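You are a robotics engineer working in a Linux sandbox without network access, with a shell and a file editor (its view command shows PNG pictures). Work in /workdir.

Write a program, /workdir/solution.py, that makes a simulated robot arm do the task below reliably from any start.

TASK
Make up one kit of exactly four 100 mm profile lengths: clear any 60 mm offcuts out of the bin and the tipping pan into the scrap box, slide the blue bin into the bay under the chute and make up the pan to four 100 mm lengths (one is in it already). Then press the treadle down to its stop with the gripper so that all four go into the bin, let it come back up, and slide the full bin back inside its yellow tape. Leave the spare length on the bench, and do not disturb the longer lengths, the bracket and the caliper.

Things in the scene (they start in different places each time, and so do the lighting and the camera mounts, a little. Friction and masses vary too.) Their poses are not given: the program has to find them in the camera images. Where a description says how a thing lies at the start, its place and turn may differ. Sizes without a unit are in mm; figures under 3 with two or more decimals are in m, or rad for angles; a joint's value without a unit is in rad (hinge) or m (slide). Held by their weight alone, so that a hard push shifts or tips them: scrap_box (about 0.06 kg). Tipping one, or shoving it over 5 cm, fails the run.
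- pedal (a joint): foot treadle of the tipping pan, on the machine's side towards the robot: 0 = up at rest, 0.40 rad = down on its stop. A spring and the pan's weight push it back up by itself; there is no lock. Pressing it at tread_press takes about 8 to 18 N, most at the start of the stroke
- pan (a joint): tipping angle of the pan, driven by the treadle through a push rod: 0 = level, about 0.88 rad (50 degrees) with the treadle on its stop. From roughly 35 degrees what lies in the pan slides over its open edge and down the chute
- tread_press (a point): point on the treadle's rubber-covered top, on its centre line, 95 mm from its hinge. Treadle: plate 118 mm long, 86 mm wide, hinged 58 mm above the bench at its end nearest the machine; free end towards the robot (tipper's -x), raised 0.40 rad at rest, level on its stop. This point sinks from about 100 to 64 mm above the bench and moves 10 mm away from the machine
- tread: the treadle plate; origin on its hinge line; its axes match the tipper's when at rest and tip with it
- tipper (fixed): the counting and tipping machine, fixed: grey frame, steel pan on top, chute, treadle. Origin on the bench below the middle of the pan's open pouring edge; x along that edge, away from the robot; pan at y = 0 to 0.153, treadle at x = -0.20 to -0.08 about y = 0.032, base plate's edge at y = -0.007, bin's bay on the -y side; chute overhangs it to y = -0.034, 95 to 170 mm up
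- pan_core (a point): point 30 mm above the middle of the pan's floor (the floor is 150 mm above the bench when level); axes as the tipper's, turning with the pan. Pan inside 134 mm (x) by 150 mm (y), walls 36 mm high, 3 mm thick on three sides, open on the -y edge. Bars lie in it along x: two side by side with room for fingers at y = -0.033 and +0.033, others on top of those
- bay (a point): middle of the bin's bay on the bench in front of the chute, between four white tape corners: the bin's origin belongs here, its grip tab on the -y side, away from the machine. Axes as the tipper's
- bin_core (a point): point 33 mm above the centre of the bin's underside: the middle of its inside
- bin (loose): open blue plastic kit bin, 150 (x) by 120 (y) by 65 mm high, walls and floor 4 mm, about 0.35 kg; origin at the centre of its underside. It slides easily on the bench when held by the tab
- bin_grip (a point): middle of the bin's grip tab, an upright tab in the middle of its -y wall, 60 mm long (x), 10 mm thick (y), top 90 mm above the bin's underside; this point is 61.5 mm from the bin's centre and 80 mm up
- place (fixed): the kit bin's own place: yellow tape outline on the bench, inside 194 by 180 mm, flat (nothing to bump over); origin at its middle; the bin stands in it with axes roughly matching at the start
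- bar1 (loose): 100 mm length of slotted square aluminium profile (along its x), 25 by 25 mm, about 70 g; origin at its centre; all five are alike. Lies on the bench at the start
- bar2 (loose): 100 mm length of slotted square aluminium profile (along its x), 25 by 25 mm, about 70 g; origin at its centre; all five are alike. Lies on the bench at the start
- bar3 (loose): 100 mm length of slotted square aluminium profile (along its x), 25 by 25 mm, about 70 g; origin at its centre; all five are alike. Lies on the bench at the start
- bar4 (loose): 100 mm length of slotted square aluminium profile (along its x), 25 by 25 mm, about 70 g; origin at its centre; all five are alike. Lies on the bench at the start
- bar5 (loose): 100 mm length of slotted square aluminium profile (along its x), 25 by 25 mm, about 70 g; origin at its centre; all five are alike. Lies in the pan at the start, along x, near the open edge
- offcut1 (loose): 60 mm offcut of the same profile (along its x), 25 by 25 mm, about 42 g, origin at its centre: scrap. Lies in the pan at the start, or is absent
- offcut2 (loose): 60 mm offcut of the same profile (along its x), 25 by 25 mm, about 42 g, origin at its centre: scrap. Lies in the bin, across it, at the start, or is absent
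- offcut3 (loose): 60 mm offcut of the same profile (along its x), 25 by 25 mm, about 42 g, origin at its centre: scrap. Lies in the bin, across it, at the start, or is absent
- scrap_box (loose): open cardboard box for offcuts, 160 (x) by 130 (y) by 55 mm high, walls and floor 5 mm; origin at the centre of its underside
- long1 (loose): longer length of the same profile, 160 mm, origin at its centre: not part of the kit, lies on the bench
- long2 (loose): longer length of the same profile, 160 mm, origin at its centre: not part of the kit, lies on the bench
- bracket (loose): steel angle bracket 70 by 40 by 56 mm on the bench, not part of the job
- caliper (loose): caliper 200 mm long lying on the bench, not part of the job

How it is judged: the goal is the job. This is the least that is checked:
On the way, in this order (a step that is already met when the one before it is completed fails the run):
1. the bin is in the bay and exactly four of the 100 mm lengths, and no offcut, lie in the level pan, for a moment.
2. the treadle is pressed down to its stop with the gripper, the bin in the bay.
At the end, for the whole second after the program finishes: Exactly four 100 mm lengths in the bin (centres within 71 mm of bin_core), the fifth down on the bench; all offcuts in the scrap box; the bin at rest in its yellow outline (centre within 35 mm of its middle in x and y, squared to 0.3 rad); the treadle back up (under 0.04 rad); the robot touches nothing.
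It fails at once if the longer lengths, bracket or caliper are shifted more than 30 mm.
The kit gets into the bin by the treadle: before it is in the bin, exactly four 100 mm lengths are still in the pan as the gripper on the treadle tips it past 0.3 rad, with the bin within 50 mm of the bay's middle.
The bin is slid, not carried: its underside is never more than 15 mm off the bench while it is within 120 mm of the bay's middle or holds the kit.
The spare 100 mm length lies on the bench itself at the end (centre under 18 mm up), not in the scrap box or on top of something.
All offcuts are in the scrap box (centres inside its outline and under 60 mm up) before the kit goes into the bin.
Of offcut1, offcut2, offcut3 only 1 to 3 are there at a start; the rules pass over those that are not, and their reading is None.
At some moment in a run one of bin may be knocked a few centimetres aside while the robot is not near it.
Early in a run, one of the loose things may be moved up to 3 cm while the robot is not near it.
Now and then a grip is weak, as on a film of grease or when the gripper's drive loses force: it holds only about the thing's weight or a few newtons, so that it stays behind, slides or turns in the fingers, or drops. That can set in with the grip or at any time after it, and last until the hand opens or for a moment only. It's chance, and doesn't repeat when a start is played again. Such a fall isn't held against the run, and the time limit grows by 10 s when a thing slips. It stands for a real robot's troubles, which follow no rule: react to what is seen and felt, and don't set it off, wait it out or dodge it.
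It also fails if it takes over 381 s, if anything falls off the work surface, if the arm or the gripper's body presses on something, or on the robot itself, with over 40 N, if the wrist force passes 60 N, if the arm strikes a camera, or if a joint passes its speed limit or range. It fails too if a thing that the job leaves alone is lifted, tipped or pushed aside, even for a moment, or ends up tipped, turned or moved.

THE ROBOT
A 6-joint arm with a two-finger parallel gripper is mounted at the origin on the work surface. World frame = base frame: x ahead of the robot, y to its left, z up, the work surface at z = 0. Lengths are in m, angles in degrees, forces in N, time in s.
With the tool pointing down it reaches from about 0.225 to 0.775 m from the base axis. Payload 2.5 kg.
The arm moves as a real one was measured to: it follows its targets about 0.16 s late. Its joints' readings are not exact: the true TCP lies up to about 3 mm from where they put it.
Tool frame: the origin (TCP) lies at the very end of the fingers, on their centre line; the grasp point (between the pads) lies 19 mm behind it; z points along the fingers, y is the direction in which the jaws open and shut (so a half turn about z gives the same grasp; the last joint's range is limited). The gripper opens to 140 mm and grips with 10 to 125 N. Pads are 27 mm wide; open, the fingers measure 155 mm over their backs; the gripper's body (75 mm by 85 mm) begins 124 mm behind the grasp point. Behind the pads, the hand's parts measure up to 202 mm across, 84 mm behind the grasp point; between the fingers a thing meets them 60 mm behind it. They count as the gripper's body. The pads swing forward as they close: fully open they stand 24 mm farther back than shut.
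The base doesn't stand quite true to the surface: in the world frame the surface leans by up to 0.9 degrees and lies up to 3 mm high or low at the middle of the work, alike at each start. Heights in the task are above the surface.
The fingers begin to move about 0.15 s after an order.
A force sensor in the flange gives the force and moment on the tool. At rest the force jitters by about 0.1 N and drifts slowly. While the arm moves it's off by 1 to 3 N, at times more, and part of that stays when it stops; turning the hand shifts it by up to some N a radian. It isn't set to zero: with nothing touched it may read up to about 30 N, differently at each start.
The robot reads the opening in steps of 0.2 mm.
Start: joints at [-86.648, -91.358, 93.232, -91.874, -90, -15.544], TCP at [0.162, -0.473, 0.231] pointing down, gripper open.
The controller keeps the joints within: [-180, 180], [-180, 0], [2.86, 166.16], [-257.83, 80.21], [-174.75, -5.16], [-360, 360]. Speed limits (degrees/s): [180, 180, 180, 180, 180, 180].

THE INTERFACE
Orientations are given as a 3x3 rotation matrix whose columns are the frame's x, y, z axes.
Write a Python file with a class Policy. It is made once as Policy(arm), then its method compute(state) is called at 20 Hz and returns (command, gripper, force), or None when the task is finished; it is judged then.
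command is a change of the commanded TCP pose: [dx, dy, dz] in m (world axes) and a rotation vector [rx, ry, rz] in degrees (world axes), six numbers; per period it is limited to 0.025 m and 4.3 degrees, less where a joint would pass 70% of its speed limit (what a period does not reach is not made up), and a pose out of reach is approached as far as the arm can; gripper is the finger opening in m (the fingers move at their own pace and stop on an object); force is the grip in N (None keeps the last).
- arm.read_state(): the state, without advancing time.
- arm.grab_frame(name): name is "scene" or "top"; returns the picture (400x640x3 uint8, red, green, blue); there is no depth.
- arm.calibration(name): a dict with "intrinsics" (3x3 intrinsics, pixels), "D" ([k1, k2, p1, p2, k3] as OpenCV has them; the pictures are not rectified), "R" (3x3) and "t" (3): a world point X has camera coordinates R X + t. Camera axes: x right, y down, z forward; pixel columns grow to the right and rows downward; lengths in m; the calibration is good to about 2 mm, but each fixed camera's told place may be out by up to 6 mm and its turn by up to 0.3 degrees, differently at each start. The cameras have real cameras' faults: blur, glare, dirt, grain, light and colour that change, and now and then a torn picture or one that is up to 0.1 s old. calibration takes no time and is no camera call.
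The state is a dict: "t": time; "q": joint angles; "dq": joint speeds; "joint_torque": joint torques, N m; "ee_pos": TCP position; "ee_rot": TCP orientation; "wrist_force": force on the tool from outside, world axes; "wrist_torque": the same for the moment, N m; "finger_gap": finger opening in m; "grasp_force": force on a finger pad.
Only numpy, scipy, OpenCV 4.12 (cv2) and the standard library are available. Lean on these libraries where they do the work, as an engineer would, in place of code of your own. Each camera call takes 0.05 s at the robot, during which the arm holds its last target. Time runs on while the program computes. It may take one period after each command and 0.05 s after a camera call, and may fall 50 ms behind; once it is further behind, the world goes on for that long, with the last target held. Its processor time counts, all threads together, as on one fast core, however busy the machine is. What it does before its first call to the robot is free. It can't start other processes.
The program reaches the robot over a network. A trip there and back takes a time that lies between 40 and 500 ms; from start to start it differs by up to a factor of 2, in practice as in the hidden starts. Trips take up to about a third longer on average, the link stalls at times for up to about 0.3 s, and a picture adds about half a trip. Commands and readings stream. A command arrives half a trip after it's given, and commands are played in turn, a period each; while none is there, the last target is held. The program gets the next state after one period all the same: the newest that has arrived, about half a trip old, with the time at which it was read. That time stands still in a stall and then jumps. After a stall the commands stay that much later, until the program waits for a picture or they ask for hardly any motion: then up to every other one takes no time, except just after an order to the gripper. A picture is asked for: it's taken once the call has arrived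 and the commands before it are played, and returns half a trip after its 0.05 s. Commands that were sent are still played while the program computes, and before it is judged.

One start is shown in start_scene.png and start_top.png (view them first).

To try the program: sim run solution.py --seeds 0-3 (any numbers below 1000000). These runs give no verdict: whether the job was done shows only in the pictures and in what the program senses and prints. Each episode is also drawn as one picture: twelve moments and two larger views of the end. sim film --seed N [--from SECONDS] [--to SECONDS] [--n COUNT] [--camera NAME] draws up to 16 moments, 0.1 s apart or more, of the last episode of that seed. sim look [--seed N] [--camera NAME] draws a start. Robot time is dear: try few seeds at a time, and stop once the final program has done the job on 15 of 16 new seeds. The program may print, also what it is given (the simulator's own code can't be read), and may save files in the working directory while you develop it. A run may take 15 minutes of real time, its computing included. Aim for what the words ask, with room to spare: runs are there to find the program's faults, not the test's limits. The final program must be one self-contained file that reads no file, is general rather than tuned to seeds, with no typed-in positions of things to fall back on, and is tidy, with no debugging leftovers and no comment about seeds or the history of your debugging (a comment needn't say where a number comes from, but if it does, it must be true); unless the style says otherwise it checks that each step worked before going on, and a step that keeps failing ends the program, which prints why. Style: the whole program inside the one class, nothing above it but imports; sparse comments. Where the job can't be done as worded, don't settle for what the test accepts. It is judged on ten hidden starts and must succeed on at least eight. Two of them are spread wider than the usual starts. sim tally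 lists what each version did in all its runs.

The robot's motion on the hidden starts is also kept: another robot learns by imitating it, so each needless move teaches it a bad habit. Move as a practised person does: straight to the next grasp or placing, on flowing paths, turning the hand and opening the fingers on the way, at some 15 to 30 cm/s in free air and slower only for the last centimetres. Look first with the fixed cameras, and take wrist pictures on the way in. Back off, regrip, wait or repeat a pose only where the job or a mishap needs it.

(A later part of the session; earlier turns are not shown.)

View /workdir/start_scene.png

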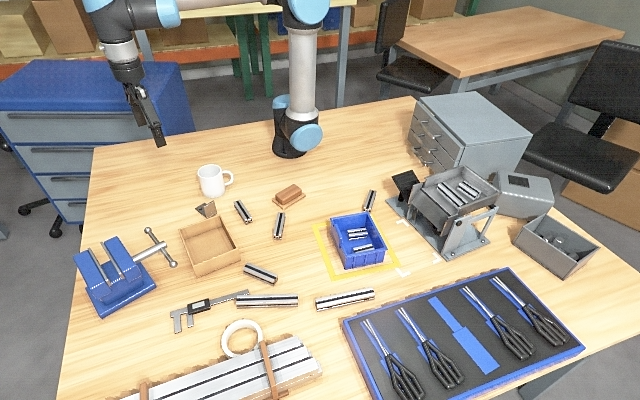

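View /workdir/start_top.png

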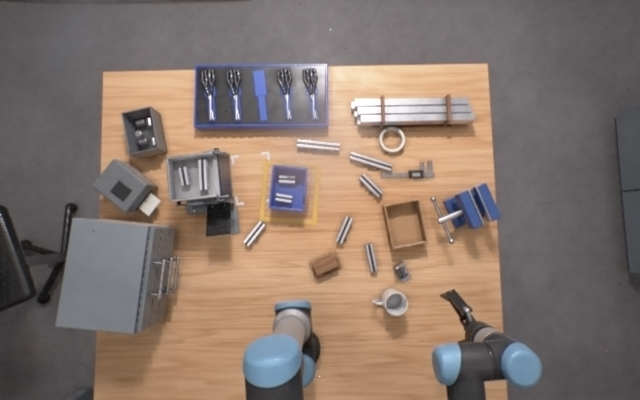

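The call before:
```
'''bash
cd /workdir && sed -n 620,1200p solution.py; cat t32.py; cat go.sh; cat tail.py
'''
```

```text
            self.frames["tipper"], self.frames["bin"] = self.find_tipper(), self.find_bin()
            candidates = self.slot_candidates()
            self.register_scene(candidates)
            self.frames["box"], self.frames["place"] = self.find_box(), self.find_place()
            self.parts = self.confirmed(candidates)
            offcuts = [p for p in self.parts if p.length == self.OFFCUT]
            for doubtful in self.bars("bench")[self.KIT:] + [p for p in offcuts if p.where == "bench"]:
                doubtful.covered = True
            if any(not p.covered for p in offcuts) and len(self.bars("pan")) == 1 and len(self.bars("bench")) == self.KIT:
                break
        if len(self.bars("pan", "bench")) < self.KIT:
            raise RuntimeError("fewer than four 100 mm lengths are in sight")
        for cam in self.cams.values():
            for thing in ("bin", "box", "tipper"):
                pose = self.frames[thing]
                fit, cam.usual[thing] = self.climb(self.edge_scorer(thing, cam, pose)[0], pose, 0.002)
                cam.bias[thing] = fit - pose
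        self.review(quick=True)

    def look(self):
        self.photograph("scene", "top")
        return self.review()

    def glance(self):
        self.photograph("scene")
        return self.review(quick=True)

    def review(self, quick=False):
        """Checks in the latest pictures that everything in view is where it is thought to be, and finds what is not."""
        cams = [self.scene] if quick else [self.scene, self.top]
        if not quick:
            self.sight_cap()
        bin_before = self.frames["bin"]
        for thing in ("bin", "box"):
            self.track(thing, cams)
        for part in sorted(self.parts, key=lambda p: -p.z):
            if part.where == "bin" and not self.bin_is_at(bin_before, 0.005):
                part.lost = True
            elif not (part.lost or part.covered or part.where == "box"):
                part.lost = not self.still_there(part, cams)
            if part.lost:
                self.uncover(part)
        return not self.lost() or not quick and self.survey()

    def survey(self):
        """Matches the lost pieces with those in the pictures that are not accounted for; says whether all are found."""
        strays = [seen for seen in self.slot_candidates()
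                  if not any(self.overlap(seen, p) > 0.5 for p in self.parts if not p.lost)
                  and (seen.where, seen.length) != ("box", self.OFFCUT) and not (seen.where == "bin" and self.delivered)]
        for seen in self.confirmed(strays, may_lean=True):
            alike = [p for p in self.parts if p.length == seen.length and self.distance(p.pose, seen.pose) < 0.25
                     and (p.lost or p.covered and p.where == "bench")]
            if alike:
                vars(min(alike, key=lambda p: self.distance(p.pose, seen.pose))).update(vars(seen))
            elif self.delivered and seen.length == self.BAR and self.distance(seen.pose, self.bay()) < 0.25:
                self.complain("a length of the kit is not in the bin")
                self.delivered -= 1
                self.parts.append(seen)
        for part in self.lost():
            if part.length == self.LONG:
                part.lost, part.covered = False, self.in_view(self.top, part)
        return not self.lost()

    def in_view(self, cam, part):
        return self.sample(cam.clear, self.project(cam, self.footprint(part)[None])).mean() > 0.98

    def overlap(self, a, b):
        """The share of one piece's length that the top camera sees in line with another piece."""
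        centre_line = self.put(self.grid(np.linspace(-0.4, 0.4, 5) * a.length, [0], [a.z]), a.pose)
        local = [self.relative(b.pose, self.along_ray(point, b.z))[:2] for point in centre_line]
        return (np.abs(local) < [b.length / 2, 0.021]).all(1).mean()

    def still_there(self, part, cams):
        """Whether a piece is where it should be, as far as the cameras can see it; refines its pose."""
        if any(cam is self.top for cam in cams) and self.in_view(self.top, part):
            pose, length, contrast = self.trace_slot(part.pose, part.z)
            misfit = abs(length - part.length)
            if contrast < 0.13 or length < 0.7 * part.length or self.distance(pose, part.pose) > 0.012 + misfit / 2:
                return False
            if misfit < 0.011:
                part.pose = pose
        if part.leans or not self.in_view(self.scene, part):
            return True
        score = self.scene_score(part.pose, part.z, part.length, 0.004)
        if part.usual is None:
            part.usual = max(score, 1.5 * (part.where == "pan"))
        return score > 0.6 * part.usual - 0.3

    def track(self, thing, cams):
        pose = self.frames[thing]
        scorers = [(cam, *self.edge_scorer(thing, cam, pose)) for cam in cams]
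        scorers = [(cam, score) for cam, score, share in scorers if share > 0.55]
        if not scorers:
            return

        def score(poses):
            return np.mean([rate(poses + cam.bias[thing]) for cam, rate in scorers], 0)
        found, value = self.climb(score, pose, 0.002)
        usual = np.mean([cam.usual[thing] for cam, _ in scorers])
        if value < 0.85 * usual:
            poses = pose + self.grid(*[np.arange(-0.078, 0.079, 0.006)] * 2, np.arange(-0.32, 0.33, 0.08))
            far, far_value = self.climb(score, poses[score(poses).argmax()], 0.003)
            if far_value < 0.5 * usual and thing == "bin" and len(scorers) == 2:
                found = self.find_bin()
            elif far_value > value + 0.1:
                found = far
        self.frames[thing] = found

    def machine_is_at_rest(self):
        pose = self.frames["tipper"]
        return any(self.edge_scorer("tipper", cam, pose)[0](pose[None] + cam.bias["tipper"])[0] > 0.7 * cam.usual["tipper"]
                   for cam in self.cams.values())

    def sight_cap(self):
        """Compares where the top camera sees the round cap above the wrist with where the joints put it."""
        cap = self.measured_hand()[:3] + self.CAP @ self.SLOPE
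        eye = -self.top.t @ self.top.R
        slant = self.distance(cap, eye) / (eye - cap)[2]
        cyan = np.exp(self.top.colour) @ np.float32([-1, 1.3, -0.3])
        angles = np.arange(32) * np.pi / 16
        rings = np.array([np.c_[r * np.cos(angles), r * np.sin(angles), np.full(32, cap[2])]
                          for r in self.CAP_RADIUS + np.array([-0.006, -0.002, 0.002, 0.006])])
        level = np.median(self.sample(cyan, self.project(self.top, rings * [0.4, 0.4, 1] + [*cap[:2], 0])))

        def score(poses):
            shades = np.clip(self.sample(cyan, self.project(self.top, self.put(rings, poses))) / level, 0.15, 0.75)
            return shades.mean(2) @ [1, 1, -1, -1]
        if level > 8 and slant < 0.7 and abs(self.hand[4:]).max() < 0.01:
            seen, contrast = self.climb(score, np.r_[cap[:2], 0], 0.003, turn=0)
            if contrast > 0.4:
                pixel = self.project(self.top, np.r_[seen[:2], cap[2]])
                self.cap_sightings += [(cap, pixel, axis / (0.4 + 3 * slant ** 2)) for axis in np.eye(2)]
                self.true_top = self.adjusted(self.top, self.cap_sightings, 1)

    # ---- geometry

    @staticmethod
    def put(points, pose):
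        """Points given in the frame of a pose (or of each of many poses), in the bench's frame."""
        points, pose = np.asarray(points, float), np.asarray(pose, float)
        x, y, yaw = (pose[..., i].reshape(pose.shape[:-1] + (1,) * (points.ndim - 1)) for i in range(3))
        c, s = np.cos(yaw), np.sin(yaw)
        u, v = points[..., 0], points[..., 1]
        result = np.empty(pose.shape[:-1] + points.shape)
        result[..., 0], result[..., 1], result[..., 2] = x + c * u - s * v, y + s * u + c * v, points[..., 2]
        return result

    def compose(self, frame, local):
        return self.put(local, frame) + [0, 0, frame[2]]

    def relative(self, frame, pose):
        return self.put(np.asarray(pose) - frame, [0, 0, -frame[2]])

    @staticmethod
    def distance(a, b):
        return np.hypot(a[0] - b[0], a[1] - b[1])

    @staticmethod
    def half_turn(angle):
        return (angle + np.pi / 2) % np.pi - np.pi / 2

    @staticmethod
    def grid(*axes):
        return np.stack(np.meshgrid(*axes, indexing="ij"), -1).reshape(-1, len(axes))

    @staticmethod
    def rectangle(half_x, half_y, z, y=0.0):
        return np.array([(-half_x, y - half_y, z), (-half_x, y + half_y, z), (half_x, y + half_y, z), (half_x, y - half_y, z)])

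    @staticmethod
    def edges(points, closed=True):
        pairs = np.stack([points, np.roll(points, -1, 0)], 1)
        return pairs if closed else pairs[:-1]

    @staticmethod
    def dotted(edges, count):
        return np.linspace(edges[:, 0], edges[:, 1], count, axis=1)

    @staticmethod
    def in_reach(points):
        radius = np.hypot(points[..., 0], points[..., 1])
        return (radius > 0.2) & (radius < 0.86) & (points[..., 0] > 0.1)

    # ---- cameras

    @staticmethod
    def project(cam, points):
        x, y, z = (cam.R @ points.reshape(-1, 3).T + cam.t[:, None]).astype(np.float32)
        x, y = x / z, y / z
        r2 = x * x + y * y
        stretch = 1 + r2 * (cam.D[0] + r2 * cam.D[1])
        pixels = np.stack([cam.K[0, 0] * stretch * x + cam.K[0, 2], cam.K[1, 1] * stretch * y + cam.K[1, 2]], 1)
        return pixels.reshape(points.shape[:-1] + (2,))

    def along_ray(self, point, z):
        """The point at height z that the top camera sees in line with the given one."""
        eye = -self.top.t @ self.top.R
        return eye + (point - eye) * (z - eye[2]) / (point[..., 2:] - eye[2])

    def at_height(self, pose, z, new_z):
        return np.r_[self.along_ray(np.r_[pose[:2], z], new_z)[:2], pose[2]]

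    @staticmethod
    def sample(image, pixels):
        flat = pixels.astype(np.float32).reshape(len(pixels), -1, 2)
        values = cv2.remap(image, flat, None, cv2.INTER_LINEAR, borderMode=cv2.BORDER_REPLICATE)
        return values.reshape(pixels.shape[:-1] + image.shape[2:])

    def plan_view(self, cam, image, frame, half_x, half_y, z, step):
        xs, ys = (np.arange(-round(h / step), round(h / step) + 1) * step for h in (half_x, half_y))
        points = self.put(self.grid(xs, ys, [z]).reshape(len(xs), len(ys), 3), frame)
        return self.sample(image, self.project(cam, points)), points

    def photograph(self, *names):
        pictures = [self.arm.grab_frame(name) for name in names]
        self.state = self.arm.read_state()
        for name, picture in zip(names, pictures):
            cam, picture = self.cams[name], picture.astype(np.float32) + 12
            cam.colour, cam.grey = np.log(picture), np.log(picture @ np.float32([0.2, 0.4, 0.4]))
            cam.blue = cv2.GaussianBlur(np.tanh(1.5 * cam.colour @ self.BLUE), (0, 0), 0.8)[..., None]
            cam.wood = np.median(self.plan_view(cam, cam.colour, [0.45, 0, 0], 0.3, 0.5, 0, 0.02)[0] @ self.BLUE)
            cam.clear = self.clear_of_arm(cam)

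    def clear_of_arm(self, cam):
        """1 where the arm does not cover the picture."""
        q = np.radians(self.state["q"])
        out, left, up = Rotation.from_euler("z", q[0]).as_matrix().T
        shoulder = 0.1625 * up
        elbow = shoulder + 0.425 * (np.cos(q[1]) * out - np.sin(q[1]) * up)
        wrist = elbow + 0.3922 * (np.cos(q[1] + q[2]) * out - np.sin(q[1] + q[2]) * up)
        tip, jaw, back = self.state["ee_pos"], self.state["ee_rot"][:, 1], -self.state["ee_rot"][:, 2]
        limbs = [(shoulder + 0.138 * left, elbow + 0.138 * left, 0.06), (elbow - 0.02 * left, elbow + 0.16 * left, 0.06),
                 (elbow, wrist, 0.045), (wrist - 0.02 * left, wrist + 0.133 * left, 0.045),
                 (wrist + 0.133 * left - 0.02 * out, tip + 0.344 * back, 0.045),
                 (tip + 0.36 * back, tip + 0.17 * back, 0.045)]
        for side in (jaw, -jaw):
            finger = tip + side * (self.state["finger_gap"] / 2 + 0.005)
            limbs += [(finger + 0.005 * back, finger + 0.08 * back, 0.012),
                      (finger + 0.012 * side + 0.09 * back, tip + 0.045 * side + 0.17 * back, 0.02)]
        clear = np.ones(cam.grey.shape, np.float32)
        for a, b, radius in limbs:
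            points = (np.linspace(a, b, 16) - self.BENCH) @ self.SLOPE
            radii = radius * cam.K[0, 0] / (points @ cam.R[2] + cam.t[2]) + 3
            for pixel, r in zip(self.project(cam, points), radii):
                cv2.circle(clear, (int(pixel[0]), int(pixel[1])), int(r), 0, -1)
        return clear

    def adjusted(self, cam, sightings, slack):
        """The camera moved, within its tolerance, to fit sightings (point, pixel, direction weighted by its accuracy)."""
        points, pixels, directions = map(np.array, zip(*sightings))

        def moved(x):
            turn = Rotation.from_rotvec(x[:3] * slack * 0.0025).as_matrix()
            return SimpleNamespace(K=cam.K, D=cam.D, R=turn @ cam.R, t=turn @ cam.t + x[3:] * slack * 0.003)

        def residuals(x):
            return np.r_[((self.project(moved(x - 1), points) - pixels) * directions).sum(1), x - 1]
        return moved(least_squares(residuals, np.ones(6), diff_step=0.05, loss="soft_l1", f_scale=2, max_nfev=15).x - 1)

    def register_scene(self, parts):
        """Brings the scene camera into agreement with the top one: by the machine and the bin, then by the slots."""
        told, sightings = SimpleNamespace(**vars(self.scene)), []

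        def adjust():
            moved = self.adjusted(told, sightings, 1.6)
            self.scene.R, self.scene.t = moved.R, moved.t

        for thing, weight, marks in (("tipper", 2.5, [(0, 0.15, 0.18), (0.1, 0, 0.05), (-0.18, 0.03, 0.1)]),
                                     ("bin", 1.5, [(0, 0, 0.04)])):
            pose = self.frames[thing]
            score, _ = self.edge_scorer(thing, self.scene, pose)
            poses = pose + self.grid(*[np.arange(-0.024, 0.025, 0.004)] * 2, [-0.025, 0, 0.025])
            seen, _ = self.climb(score, poses[score(poses).argmax()], 0.002)
            for point, pixel in zip(self.put(marks, pose), self.project(self.scene, self.put(marks, seen))):
                sightings += [(point, pixel, direction) for direction in weight * np.eye(2)]
        adjust()
        for part in parts:
            poses = self.compose(part.pose, self.grid([0], np.arange(-0.009, 0.0091, 0.0005), [0]))
            scores = self.slot_score(self.scene, poses, part.z, part.length)
            if part.plain and scores.max() > 1.8:
                pixel, ahead = self.project(self.scene, self.put([(0, 0, part.z), (0.01, 0, part.z)], poses[scores.argmax()]))
                across = (ahead - pixel)[::-1] * [1, -1] / np.linalg.norm(ahead - pixel)
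                sightings.append((np.r_[part.pose[:2], part.z], pixel, 5 * across))
        adjust()

    # ---- finding the machine, the bin, the box and the tape by their outlines
< truncated lines 287-367 >
...y=lambda pose: 0):
        fits = []
        for guess in guesses:
            scorers = [self.edge_scorer(thing, cam, guess)[0] for cam in cams]
            pose, score = self.climb(lambda poses: np.mean([s(poses) for s in scorers], 0), guess, 0.005)
            fits.append((pose, score - penalty(pose)))
        pose, score = max(fits, key=lambda f: f[1], default=(None, 0))
        if score < least:
            raise RuntimeError("the %s cannot be found" % thing)
        return pose

    def blueness(self, cam, points):
        """How much bluer than the bench's wood a picture is at the points."""
        return (self.sample(cam.colour, self.project(cam, points)) @ self.BLUE)[..., 0] - cam.wood

    def find_tipper(self):
        rims = self.rectangles([self.top], 0.071, 0.077, 0.187, np.arange(-0.6, 0.61, 0.1), self.COLOUR, 14)
        return self.best_fit("tipper", [self.top], [self.compose(p, [0, -0.077, 0]) for p in rims], 0.7)

    def find_bin(self):
        rims = self.rectangles([self.top], 0.08, 0.062, 0.065, np.arange(-0.7, 0.71, 0.14), self.BLUE, 4)
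        return self.best_fit("bin", [self.top], rims, 0.7)

    def find_box(self):
        """The rim that both cameras see around something browner than the bench."""
        cams, inside = [self.top, self.scene], self.grid(*[np.linspace(-0.05, 0.05, 9)] * 2, [0.03])[None]

        def blue(pose):
            return max(sum(np.median(self.blueness(cam, self.put(inside, pose))) for cam in cams), -0.2)
        rims = self.rectangles(cams, 0.078, 0.063, 0.055, np.arange(-1.5, 1.6, 0.125), self.COLOUR, 80)
        rims = [p for p in rims if blue(p) < 0.08 and self.holder(np.r_[p[:2], 0.055]) in ("bench", "box")]
        return self.best_fit("box", cams, rims[:9], 0.7, blue)

    def find_place(self):
        """The yellow outline, which lies around the bin at the start."""
        rings = np.array([self.dotted(self.edges(self.rectangle(0.097 + d, 0.09 + d, 0)), 10) for d in (-0.007, 0.008, 0.023)])
        views = [(cam, cam.colour @ np.float32([0.3, 0.7, -1])) for cam in (self.top, self.scene)]

        def score(poses):
            points, total = self.put(rings, poses), 0
            for cam, yellow in views:
                inner, tape, outer = np.moveaxis(self.sample(yellow, self.project(cam, points)), 1, 0)
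                total = total + np.clip(tape - np.maximum(inner, outer), -0.05, 0.2).mean((1, 2))
            return total
        poses = self.frames["bin"] + self.grid(*[np.arange(-0.056, 0.057, 0.007)] * 2, np.arange(-0.35, 0.36, 0.07))
        return self.climb(score, poses[score(poses).argmax()], 0.002)[0]

    # ---- finding lengths of profile by their dark slot

    def stripes(self, cam, poses, z, stations, offsets):
        """The brightness of lengthwise stripes, for each pose at each station along it."""
        along = np.add.outer(stations, [-0.003, 0, 0.003]).ravel()
        grey = self.sample(cam.grey, self.project(cam, self.put(self.grid(along, offsets, [z]), poses)))
        grey = grey.reshape(len(poses), len(stations), 3, len(offsets)).mean(2)
        return grey * self.glare(grey.min(2, keepdims=True))

    @staticmethod
    def glare(darkest):
        """How much glare has flattened the contrast where even the darkest part is this bright."""
        return np.interp(darkest, [5.25, 5.5], [1, 2.5])

    @staticmethod
    def depth_of(stripes):
        left, slot, right = np.moveaxis(stripes, 2, 0)
        return 0.7 * np.minimum(left, right) + 0.15 * (left + right) - slot

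    @staticmethod
    def rate_slot(depths):
        return np.arcsinh(depths / 0.15).mean(1)

    def slot_depth(self, cam, poses, z, stations):
        return self.depth_of(self.stripes(cam, poses, z, stations, [-0.008, 0, 0.008]))

    def slot_score(self, cam, poses, z, length):
        return self.rate_slot(self.slot_depth(cam, poses, z, np.linspace(-0.38, 0.38, 7) * length))

    def scene_score(self, pose, z, length, slack):
        poses = self.compose(pose, self.grid([0], np.arange(-slack, slack + 1e-6, 0.001), [-0.04, 0, 0.04]))
        return self.slot_score(self.scene, poses, z, length).max()

    def trace_slot(self, pose, z):
        """Pose, length and contrast of the slot that runs through a spot of the top picture."""
        stations, length = np.arange(-0.16, 0.161, 0.002), 0.04
        for spread in (0.001, 0.0006, 0.0003):
            poses = self.compose(pose, self.grid([0], np.arange(-4, 5) * spread, np.arange(-4, 5) * 0.001 / length))
            pose = poses[self.slot_score(self.top, poses, z, length).argmax()]
            depth = self.slot_depth(self.top, pose[None], z, stations)[0]
            contrast = np.median(depth[abs(stations) < 0.4 * length])
            faint = stations[depth < 0.4 * contrast]
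            low, high = faint[faint < 0].max(initial=-0.16), faint[faint > 0].min(initial=0.16)
            pose, length = self.compose(pose, [(low + high) / 2, 0, 0]), max(high - low - 0.004, 0.02)
            if contrast < 0.1:
                break
        return pose, length, contrast

    def slot_spots(self):
        """Where the top picture has a dark line between two light grey ones, strongest first."""
        view, points = self.plan_view(self.top, self.top.grey, [0.46, 0, 0], 0.36, 0.65, self.SIDE, 0.003)
        turns, answers, boost = np.arange(20) * np.pi / 20, [], self.glare(view)
        for yaw in turns:
            u, v, _ = self.put(self.grid(*[np.arange(-7, 8)] * 2, [0]), [0, 0, -yaw]).T
            line = (np.exp(-2.5 * v ** 2) * (abs(u) < 7.4)).reshape(15, 15)
            mid = cv2.filter2D(view, -1, line / line.sum())
            flanks = [cv2.warpAffine(mid, np.array([[1, 0, d * np.cos(yaw)], [0, 1, -d * np.sin(yaw)]]), mid.shape[::-1])
                      for d in (-2.75, 2.75)]
            answers.append((np.minimum(*flanks) - mid) * boost)
        answers = np.array(answers)
        best = answers.max(0)
        peaks = (best == cv2.dilate(best, np.ones((7, 7)))) & (best > 0.07) & self.in_reach(points)
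        spots = np.c_[points[peaks][:, :2], turns[answers[:, peaks].argmax(0)]][np.argsort(-best[peaks])]
        blue = self.blueness(self.top, self.put(self.grid([-0.012, 0, 0.012], [-0.008, 0.008], [self.SIDE]), spots))
        blue = blue.reshape(-1, 3, 2).mean(1)
        return spots[(blue.min(1) > 0.04) & (blue.max(1) < 0.85)]

    def holder(self, point):
        """What lies under a point seen by the top camera."""
        for where, thing, half, middle in (("pan", "tipper", (0.064, 0.077), 0.07), ("bin", "bin", (0.075, 0.06), 0),
                                           ("box", "box", (0.08, 0.065), 0)):
            if thing in self.frames:
                local = self.relative(self.frames[thing], self.along_ray(point, self.FLOOR[where] + self.SIDE))
                if (abs(local[:2] - [0, middle]) < half).all():
                    return where
        return "bench"

    def examine(self, pose, z, where):
        """The length of profile whose slot the top camera sees near a pose, if there is one."""
        pose, length, contrast = self.trace_slot(pose, z)
        part = self.new_part(pose, z, min((self.OFFCUT, self.BAR, self.LONG), key=lambda n: abs(n - length)), where)
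        outer_left, left, right, outer_right = self.stripes(
            self.top, pose[None], z, np.linspace(-0.35, 0.35, 7) * part.length, [-0.017, -0.008, 0.008, 0.017])[0].mean(0)
        stands_out = min(left - outer_left, right - outer_right)
        misfit, lopsided = abs(length - part.length), abs(left - right)
        part.plain = stands_out > 0.2 * contrast and misfit < 0.007 and lopsided < 0.12 * contrast
        part.merit = contrast + 0.3 * stands_out
        if where == "bin" and (stands_out > 0.4 * contrast or self.is_grey_in_bin(part)):
            part.plain = True
        likely = part.plain or lopsided < 0.3 * contrast and stands_out > -0.06
        return part if likely and contrast > 0.15 and misfit < 0.011 else None

    def is_grey_in_bin(self, part):
        """Whether both sides of a slot are far less blue than the bin, which holds in the walls' shadows too."""
        floor = self.put(self.grid(np.linspace(-0.06, 0.06, 13), np.linspace(-0.045, 0.045, 9), [0.004]), self.frames["bin"])
        sides = self.put(self.grid([-0.008, 0.008], [-0.015, 0, 0.015], [part.z])[:, [1, 0, 2]], part.pose).reshape(2, 3, 3)
        return self.blueness(self.top, sides).mean(1).max() < 0.6 * np.median(self.blueness(self.top, floor[None]))

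    def is_pan_wall(self, part):
        x, y, _ = self.relative(self.frames["tipper"], part.pose)
        return part.where == "pan" and (abs(x) > 0.052 or y > 0.139)

    def slot_candidates(self):
        found = []
        for spot in self.slot_spots()[:60]:
            if any((abs(self.relative(self.at_height(p.pose, p.z, self.SIDE), spot)[:2]) < [p.length / 2, 0.005]).all()
                   for p in found):
                continue
            where = self.holder(np.r_[spot[:2], self.SIDE])
            z = self.FLOOR[where] + self.SIDE
            part = self.examine(self.at_height(spot, self.SIDE, z), z, where)
            if part and self.in_view(self.top, part) and not self.is_pan_wall(part):
                found.append(part)
        return found

    def confirmed(self, candidates, may_lean=False):
        """The candidates that are plain to see or that the scene camera sees too, clearest first."""
        found = []
        for part in candidates:
            score = self.scene_score(part.pose, part.z, part.length, 0.003)
            if may_lean and (part.plain or score > 1.0 or part.where != "bench"):
                score = self.find_height(part, score)
            part.merit += 0.1 * score
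            if score > 1.0 or part.plain:
                found.append(part)
        parts = []
        for part in sorted(found, key=lambda p: -p.merit):
            if not any(self.overlap(part, other) > 0.5 for other in parts):
                parts.append(part)
        return parts

    def find_height(self, part, score_on_floor):
        """Raises a piece along the top camera's rays if the scene camera sees it on or against something."""
        along = np.linspace(-0.38, 0.38, 7)
        points = self.put(self.grid(along * part.length, [-0.008, 0, 0.008], [part.z]), part.pose)
        rises = self.grid(np.arange(0.008, 0.033, 0.002), np.arange(-0.5, 0.51, 0.05) * part.length)
        rises = rises[rises[:, 0] > abs(rises[:, 1]) / 2 - 0.006]
        heights = part.z + rises[:, :1] + rises[:, 1:] * np.repeat(along, 3)
        grey = self.sample(self.scene.grey, self.project(self.scene, self.along_ray(points, heights[..., None])))
        scores = self.rate_slot(self.depth_of(grey.reshape(len(rises), -1, 3)))
        if scores.max() < max(score_on_floor + 0.6, 1.4):
            return score_on_floor
        rise, slope = rises[scores.argmax()]
        part.pose, part.z, part.leans = self.at_height(part.pose, part.z, part.z + rise), part.z + rise, abs(slope) > 0.012
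        return scores.max()
from t28 import *
np.set_printoptions(precision=1)
P,_=at(read('22642_4313'),13.8)
P.survey();p=[p for p in P.parts if p.where=='bin'][0];pts=P.obstacles(but=p)
for ac in (-.013,-.007,-.004,0,.004,.007,.013):
  for dy in (0,.08):
    pose=P.compose(p.pose,[0,ac,np.pi/2+dy]);print(ac,dy,(P.relative(P.frames['bin'],pose)*1e3).round(),'bottom %.1f'%(1e3*P.hand_room(pts,pose,.0098,.066)),np.array([[1e3*P.hand_room(pts,pose,.0168,.06+s,l) for l in (0,-.12,-.22,.12,.22)] for s in (.008,)]))
P,pics=at(read('22642_1172'),0);tr=P.plan_slide(P.bay(),P.longs());print(P.relative(P.frames['tipper'],P.bay())*1e3,np.array([P.room_beside_bin(q,P.long_points())[0]*1e3 for q in tr]))
#!/bin/bash
cd /workdir; cat solution.py tail.py > dev.py; sim run dev.py --seeds $1 | tee -a runs.txt

import pickle, copy, os, time, traceback
Base=Policy
class Rec:
    def __init__(s,arm,o): s.a=arm;s.o=o
    def read_state(s): return s.a.read_state()
    def calibration(s,n): return s.a.calibration(n)
    def grab_frame(s,n):
        im=s.a.grab_frame(n); f=s.o.f.name[:-4]+'_%d.bmp'%s.o.f.tell(); cv2.imwrite(f,im); s.o.put_log(('pic',n,f,s.a.read_state())); return im
class Policy(Base):
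    MAX_MISHAPS=5
    def __init__(s,arm):
        st=arm.read_state(); cal={n:arm.calibration(n) for n in('top','scene')}
        s.f=open('/workdir/log/run_%d_%04d.pkl'%(time.time()%1e5,abs(cal['top']['t'][0])*1e7%1e4),'wb'); s.put_log(('cal',cal,st)); print('log',s.f.name)
        Base.__init__(s,Rec(arm,s))
    def put_log(s,x): pickle.dump(x,s.f); s.f.flush()
    def snap(s,tag,r): s.put_log(('belief',tag,r,s.state,copy.deepcopy(s.frames),[{k:v for k,v in vars(p).items()} for p in s.parts],{n:(c.R,c.t) for n,c in list(s.cams.items())+[('true',s.true_top)]}))
    def compute(s,st):
        r=Base.compute(s,st); s.put_log(('st',st,s.hand.copy(),s.opening)); return r
    def review(s,*a,**k):
        before=[(p,p.pose.copy()) for p in s.parts]; fr=copy.deepcopy(s.frames); s.before=before
        r=Base.review(s,*a,**k); s.snap('look',r)
        for n in fr:
            if np.hypot(*(fr[n]-s.frames[n])[:2])>.007: print('  %.1f'%s.state['t'],n,'moved',((s.frames[n]-fr[n])*1e3).round())
        for p,q in before:
            if p.where=='pan' and getattr(p,'fresh',0) and (p.pose!=q).any(): p.fresh=0; print('    placed err',(s.relative(q,p.pose)[:2]*1e3).round(1))
            if p.lost or np.hypot(*(p.pose-q)[:2])>.004: print('  %.1f'%s.state['t'],p.where,p.length,q.round(3),'lost' if p.lost else ((p.pose-q)*1e3).round())
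        return r
    def survey(s,*a,**k):
        print('  %.1f lost'%s.state['t'],[(p.where,p.length,p.pose.round(3).tolist()) for p in s.lost()]); r=Base.survey(s,*a,**k); s.snap('survey',r); print('  %.1f survey'%s.state['t'],r,' '.join('%s%d%s'%(p.where[:3],p.length*1000,'^'*int(p.z>s.FLOOR[p.where]+.03)) for p in sorted(s.parts,key=lambda p:(p.length,p.where)))); return r
    def next_step(s):
        r=Base.next_step(s)
        if r is not None:
            L=r.gi_frame.f_locals;p=L.get('part'); s.put_log(('step',r.__name__,s.state['t']))
            print('%.1f'%s.state['t'],r.__name__,(p.where,p.length,p.pose.round(3).tolist()) if p else '', 'cal',((s.to_robot([.5,0],0)-[.5,0])*1e3).round(1))
        return r
    def new_part(s,*a):
        p=Base.new_part(s,*a); p.fresh=s.state['t']>5 and s.opening<.05; return p
    def feel_for_stop(s):
        t=s.state['t']; r=yield from Base.feel_for_stop(s); print('    stop',r,s.measured_hand()[2].round(4),round(s.state['t']-t,1),s.load()[2].round(1)); return r
    def bin_is_in_bay(s):
        r=Base.bin_is_in_bay(s); s.snap('bay',r); print('    bay',r,(s.relative(s.bay(),s.frames['bin'])*1e3).round()); return r
    def machine_is_at_rest(s):
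        p=s.frames['tipper'];print('    rest',[round(float(s.edge_scorer("tipper",c,p)[0](p[None]+c.bias["tipper"])[0]/c.usual["tipper"]),2) for c in s.cams.values()]); return Base.machine_is_at_rest(s)
```

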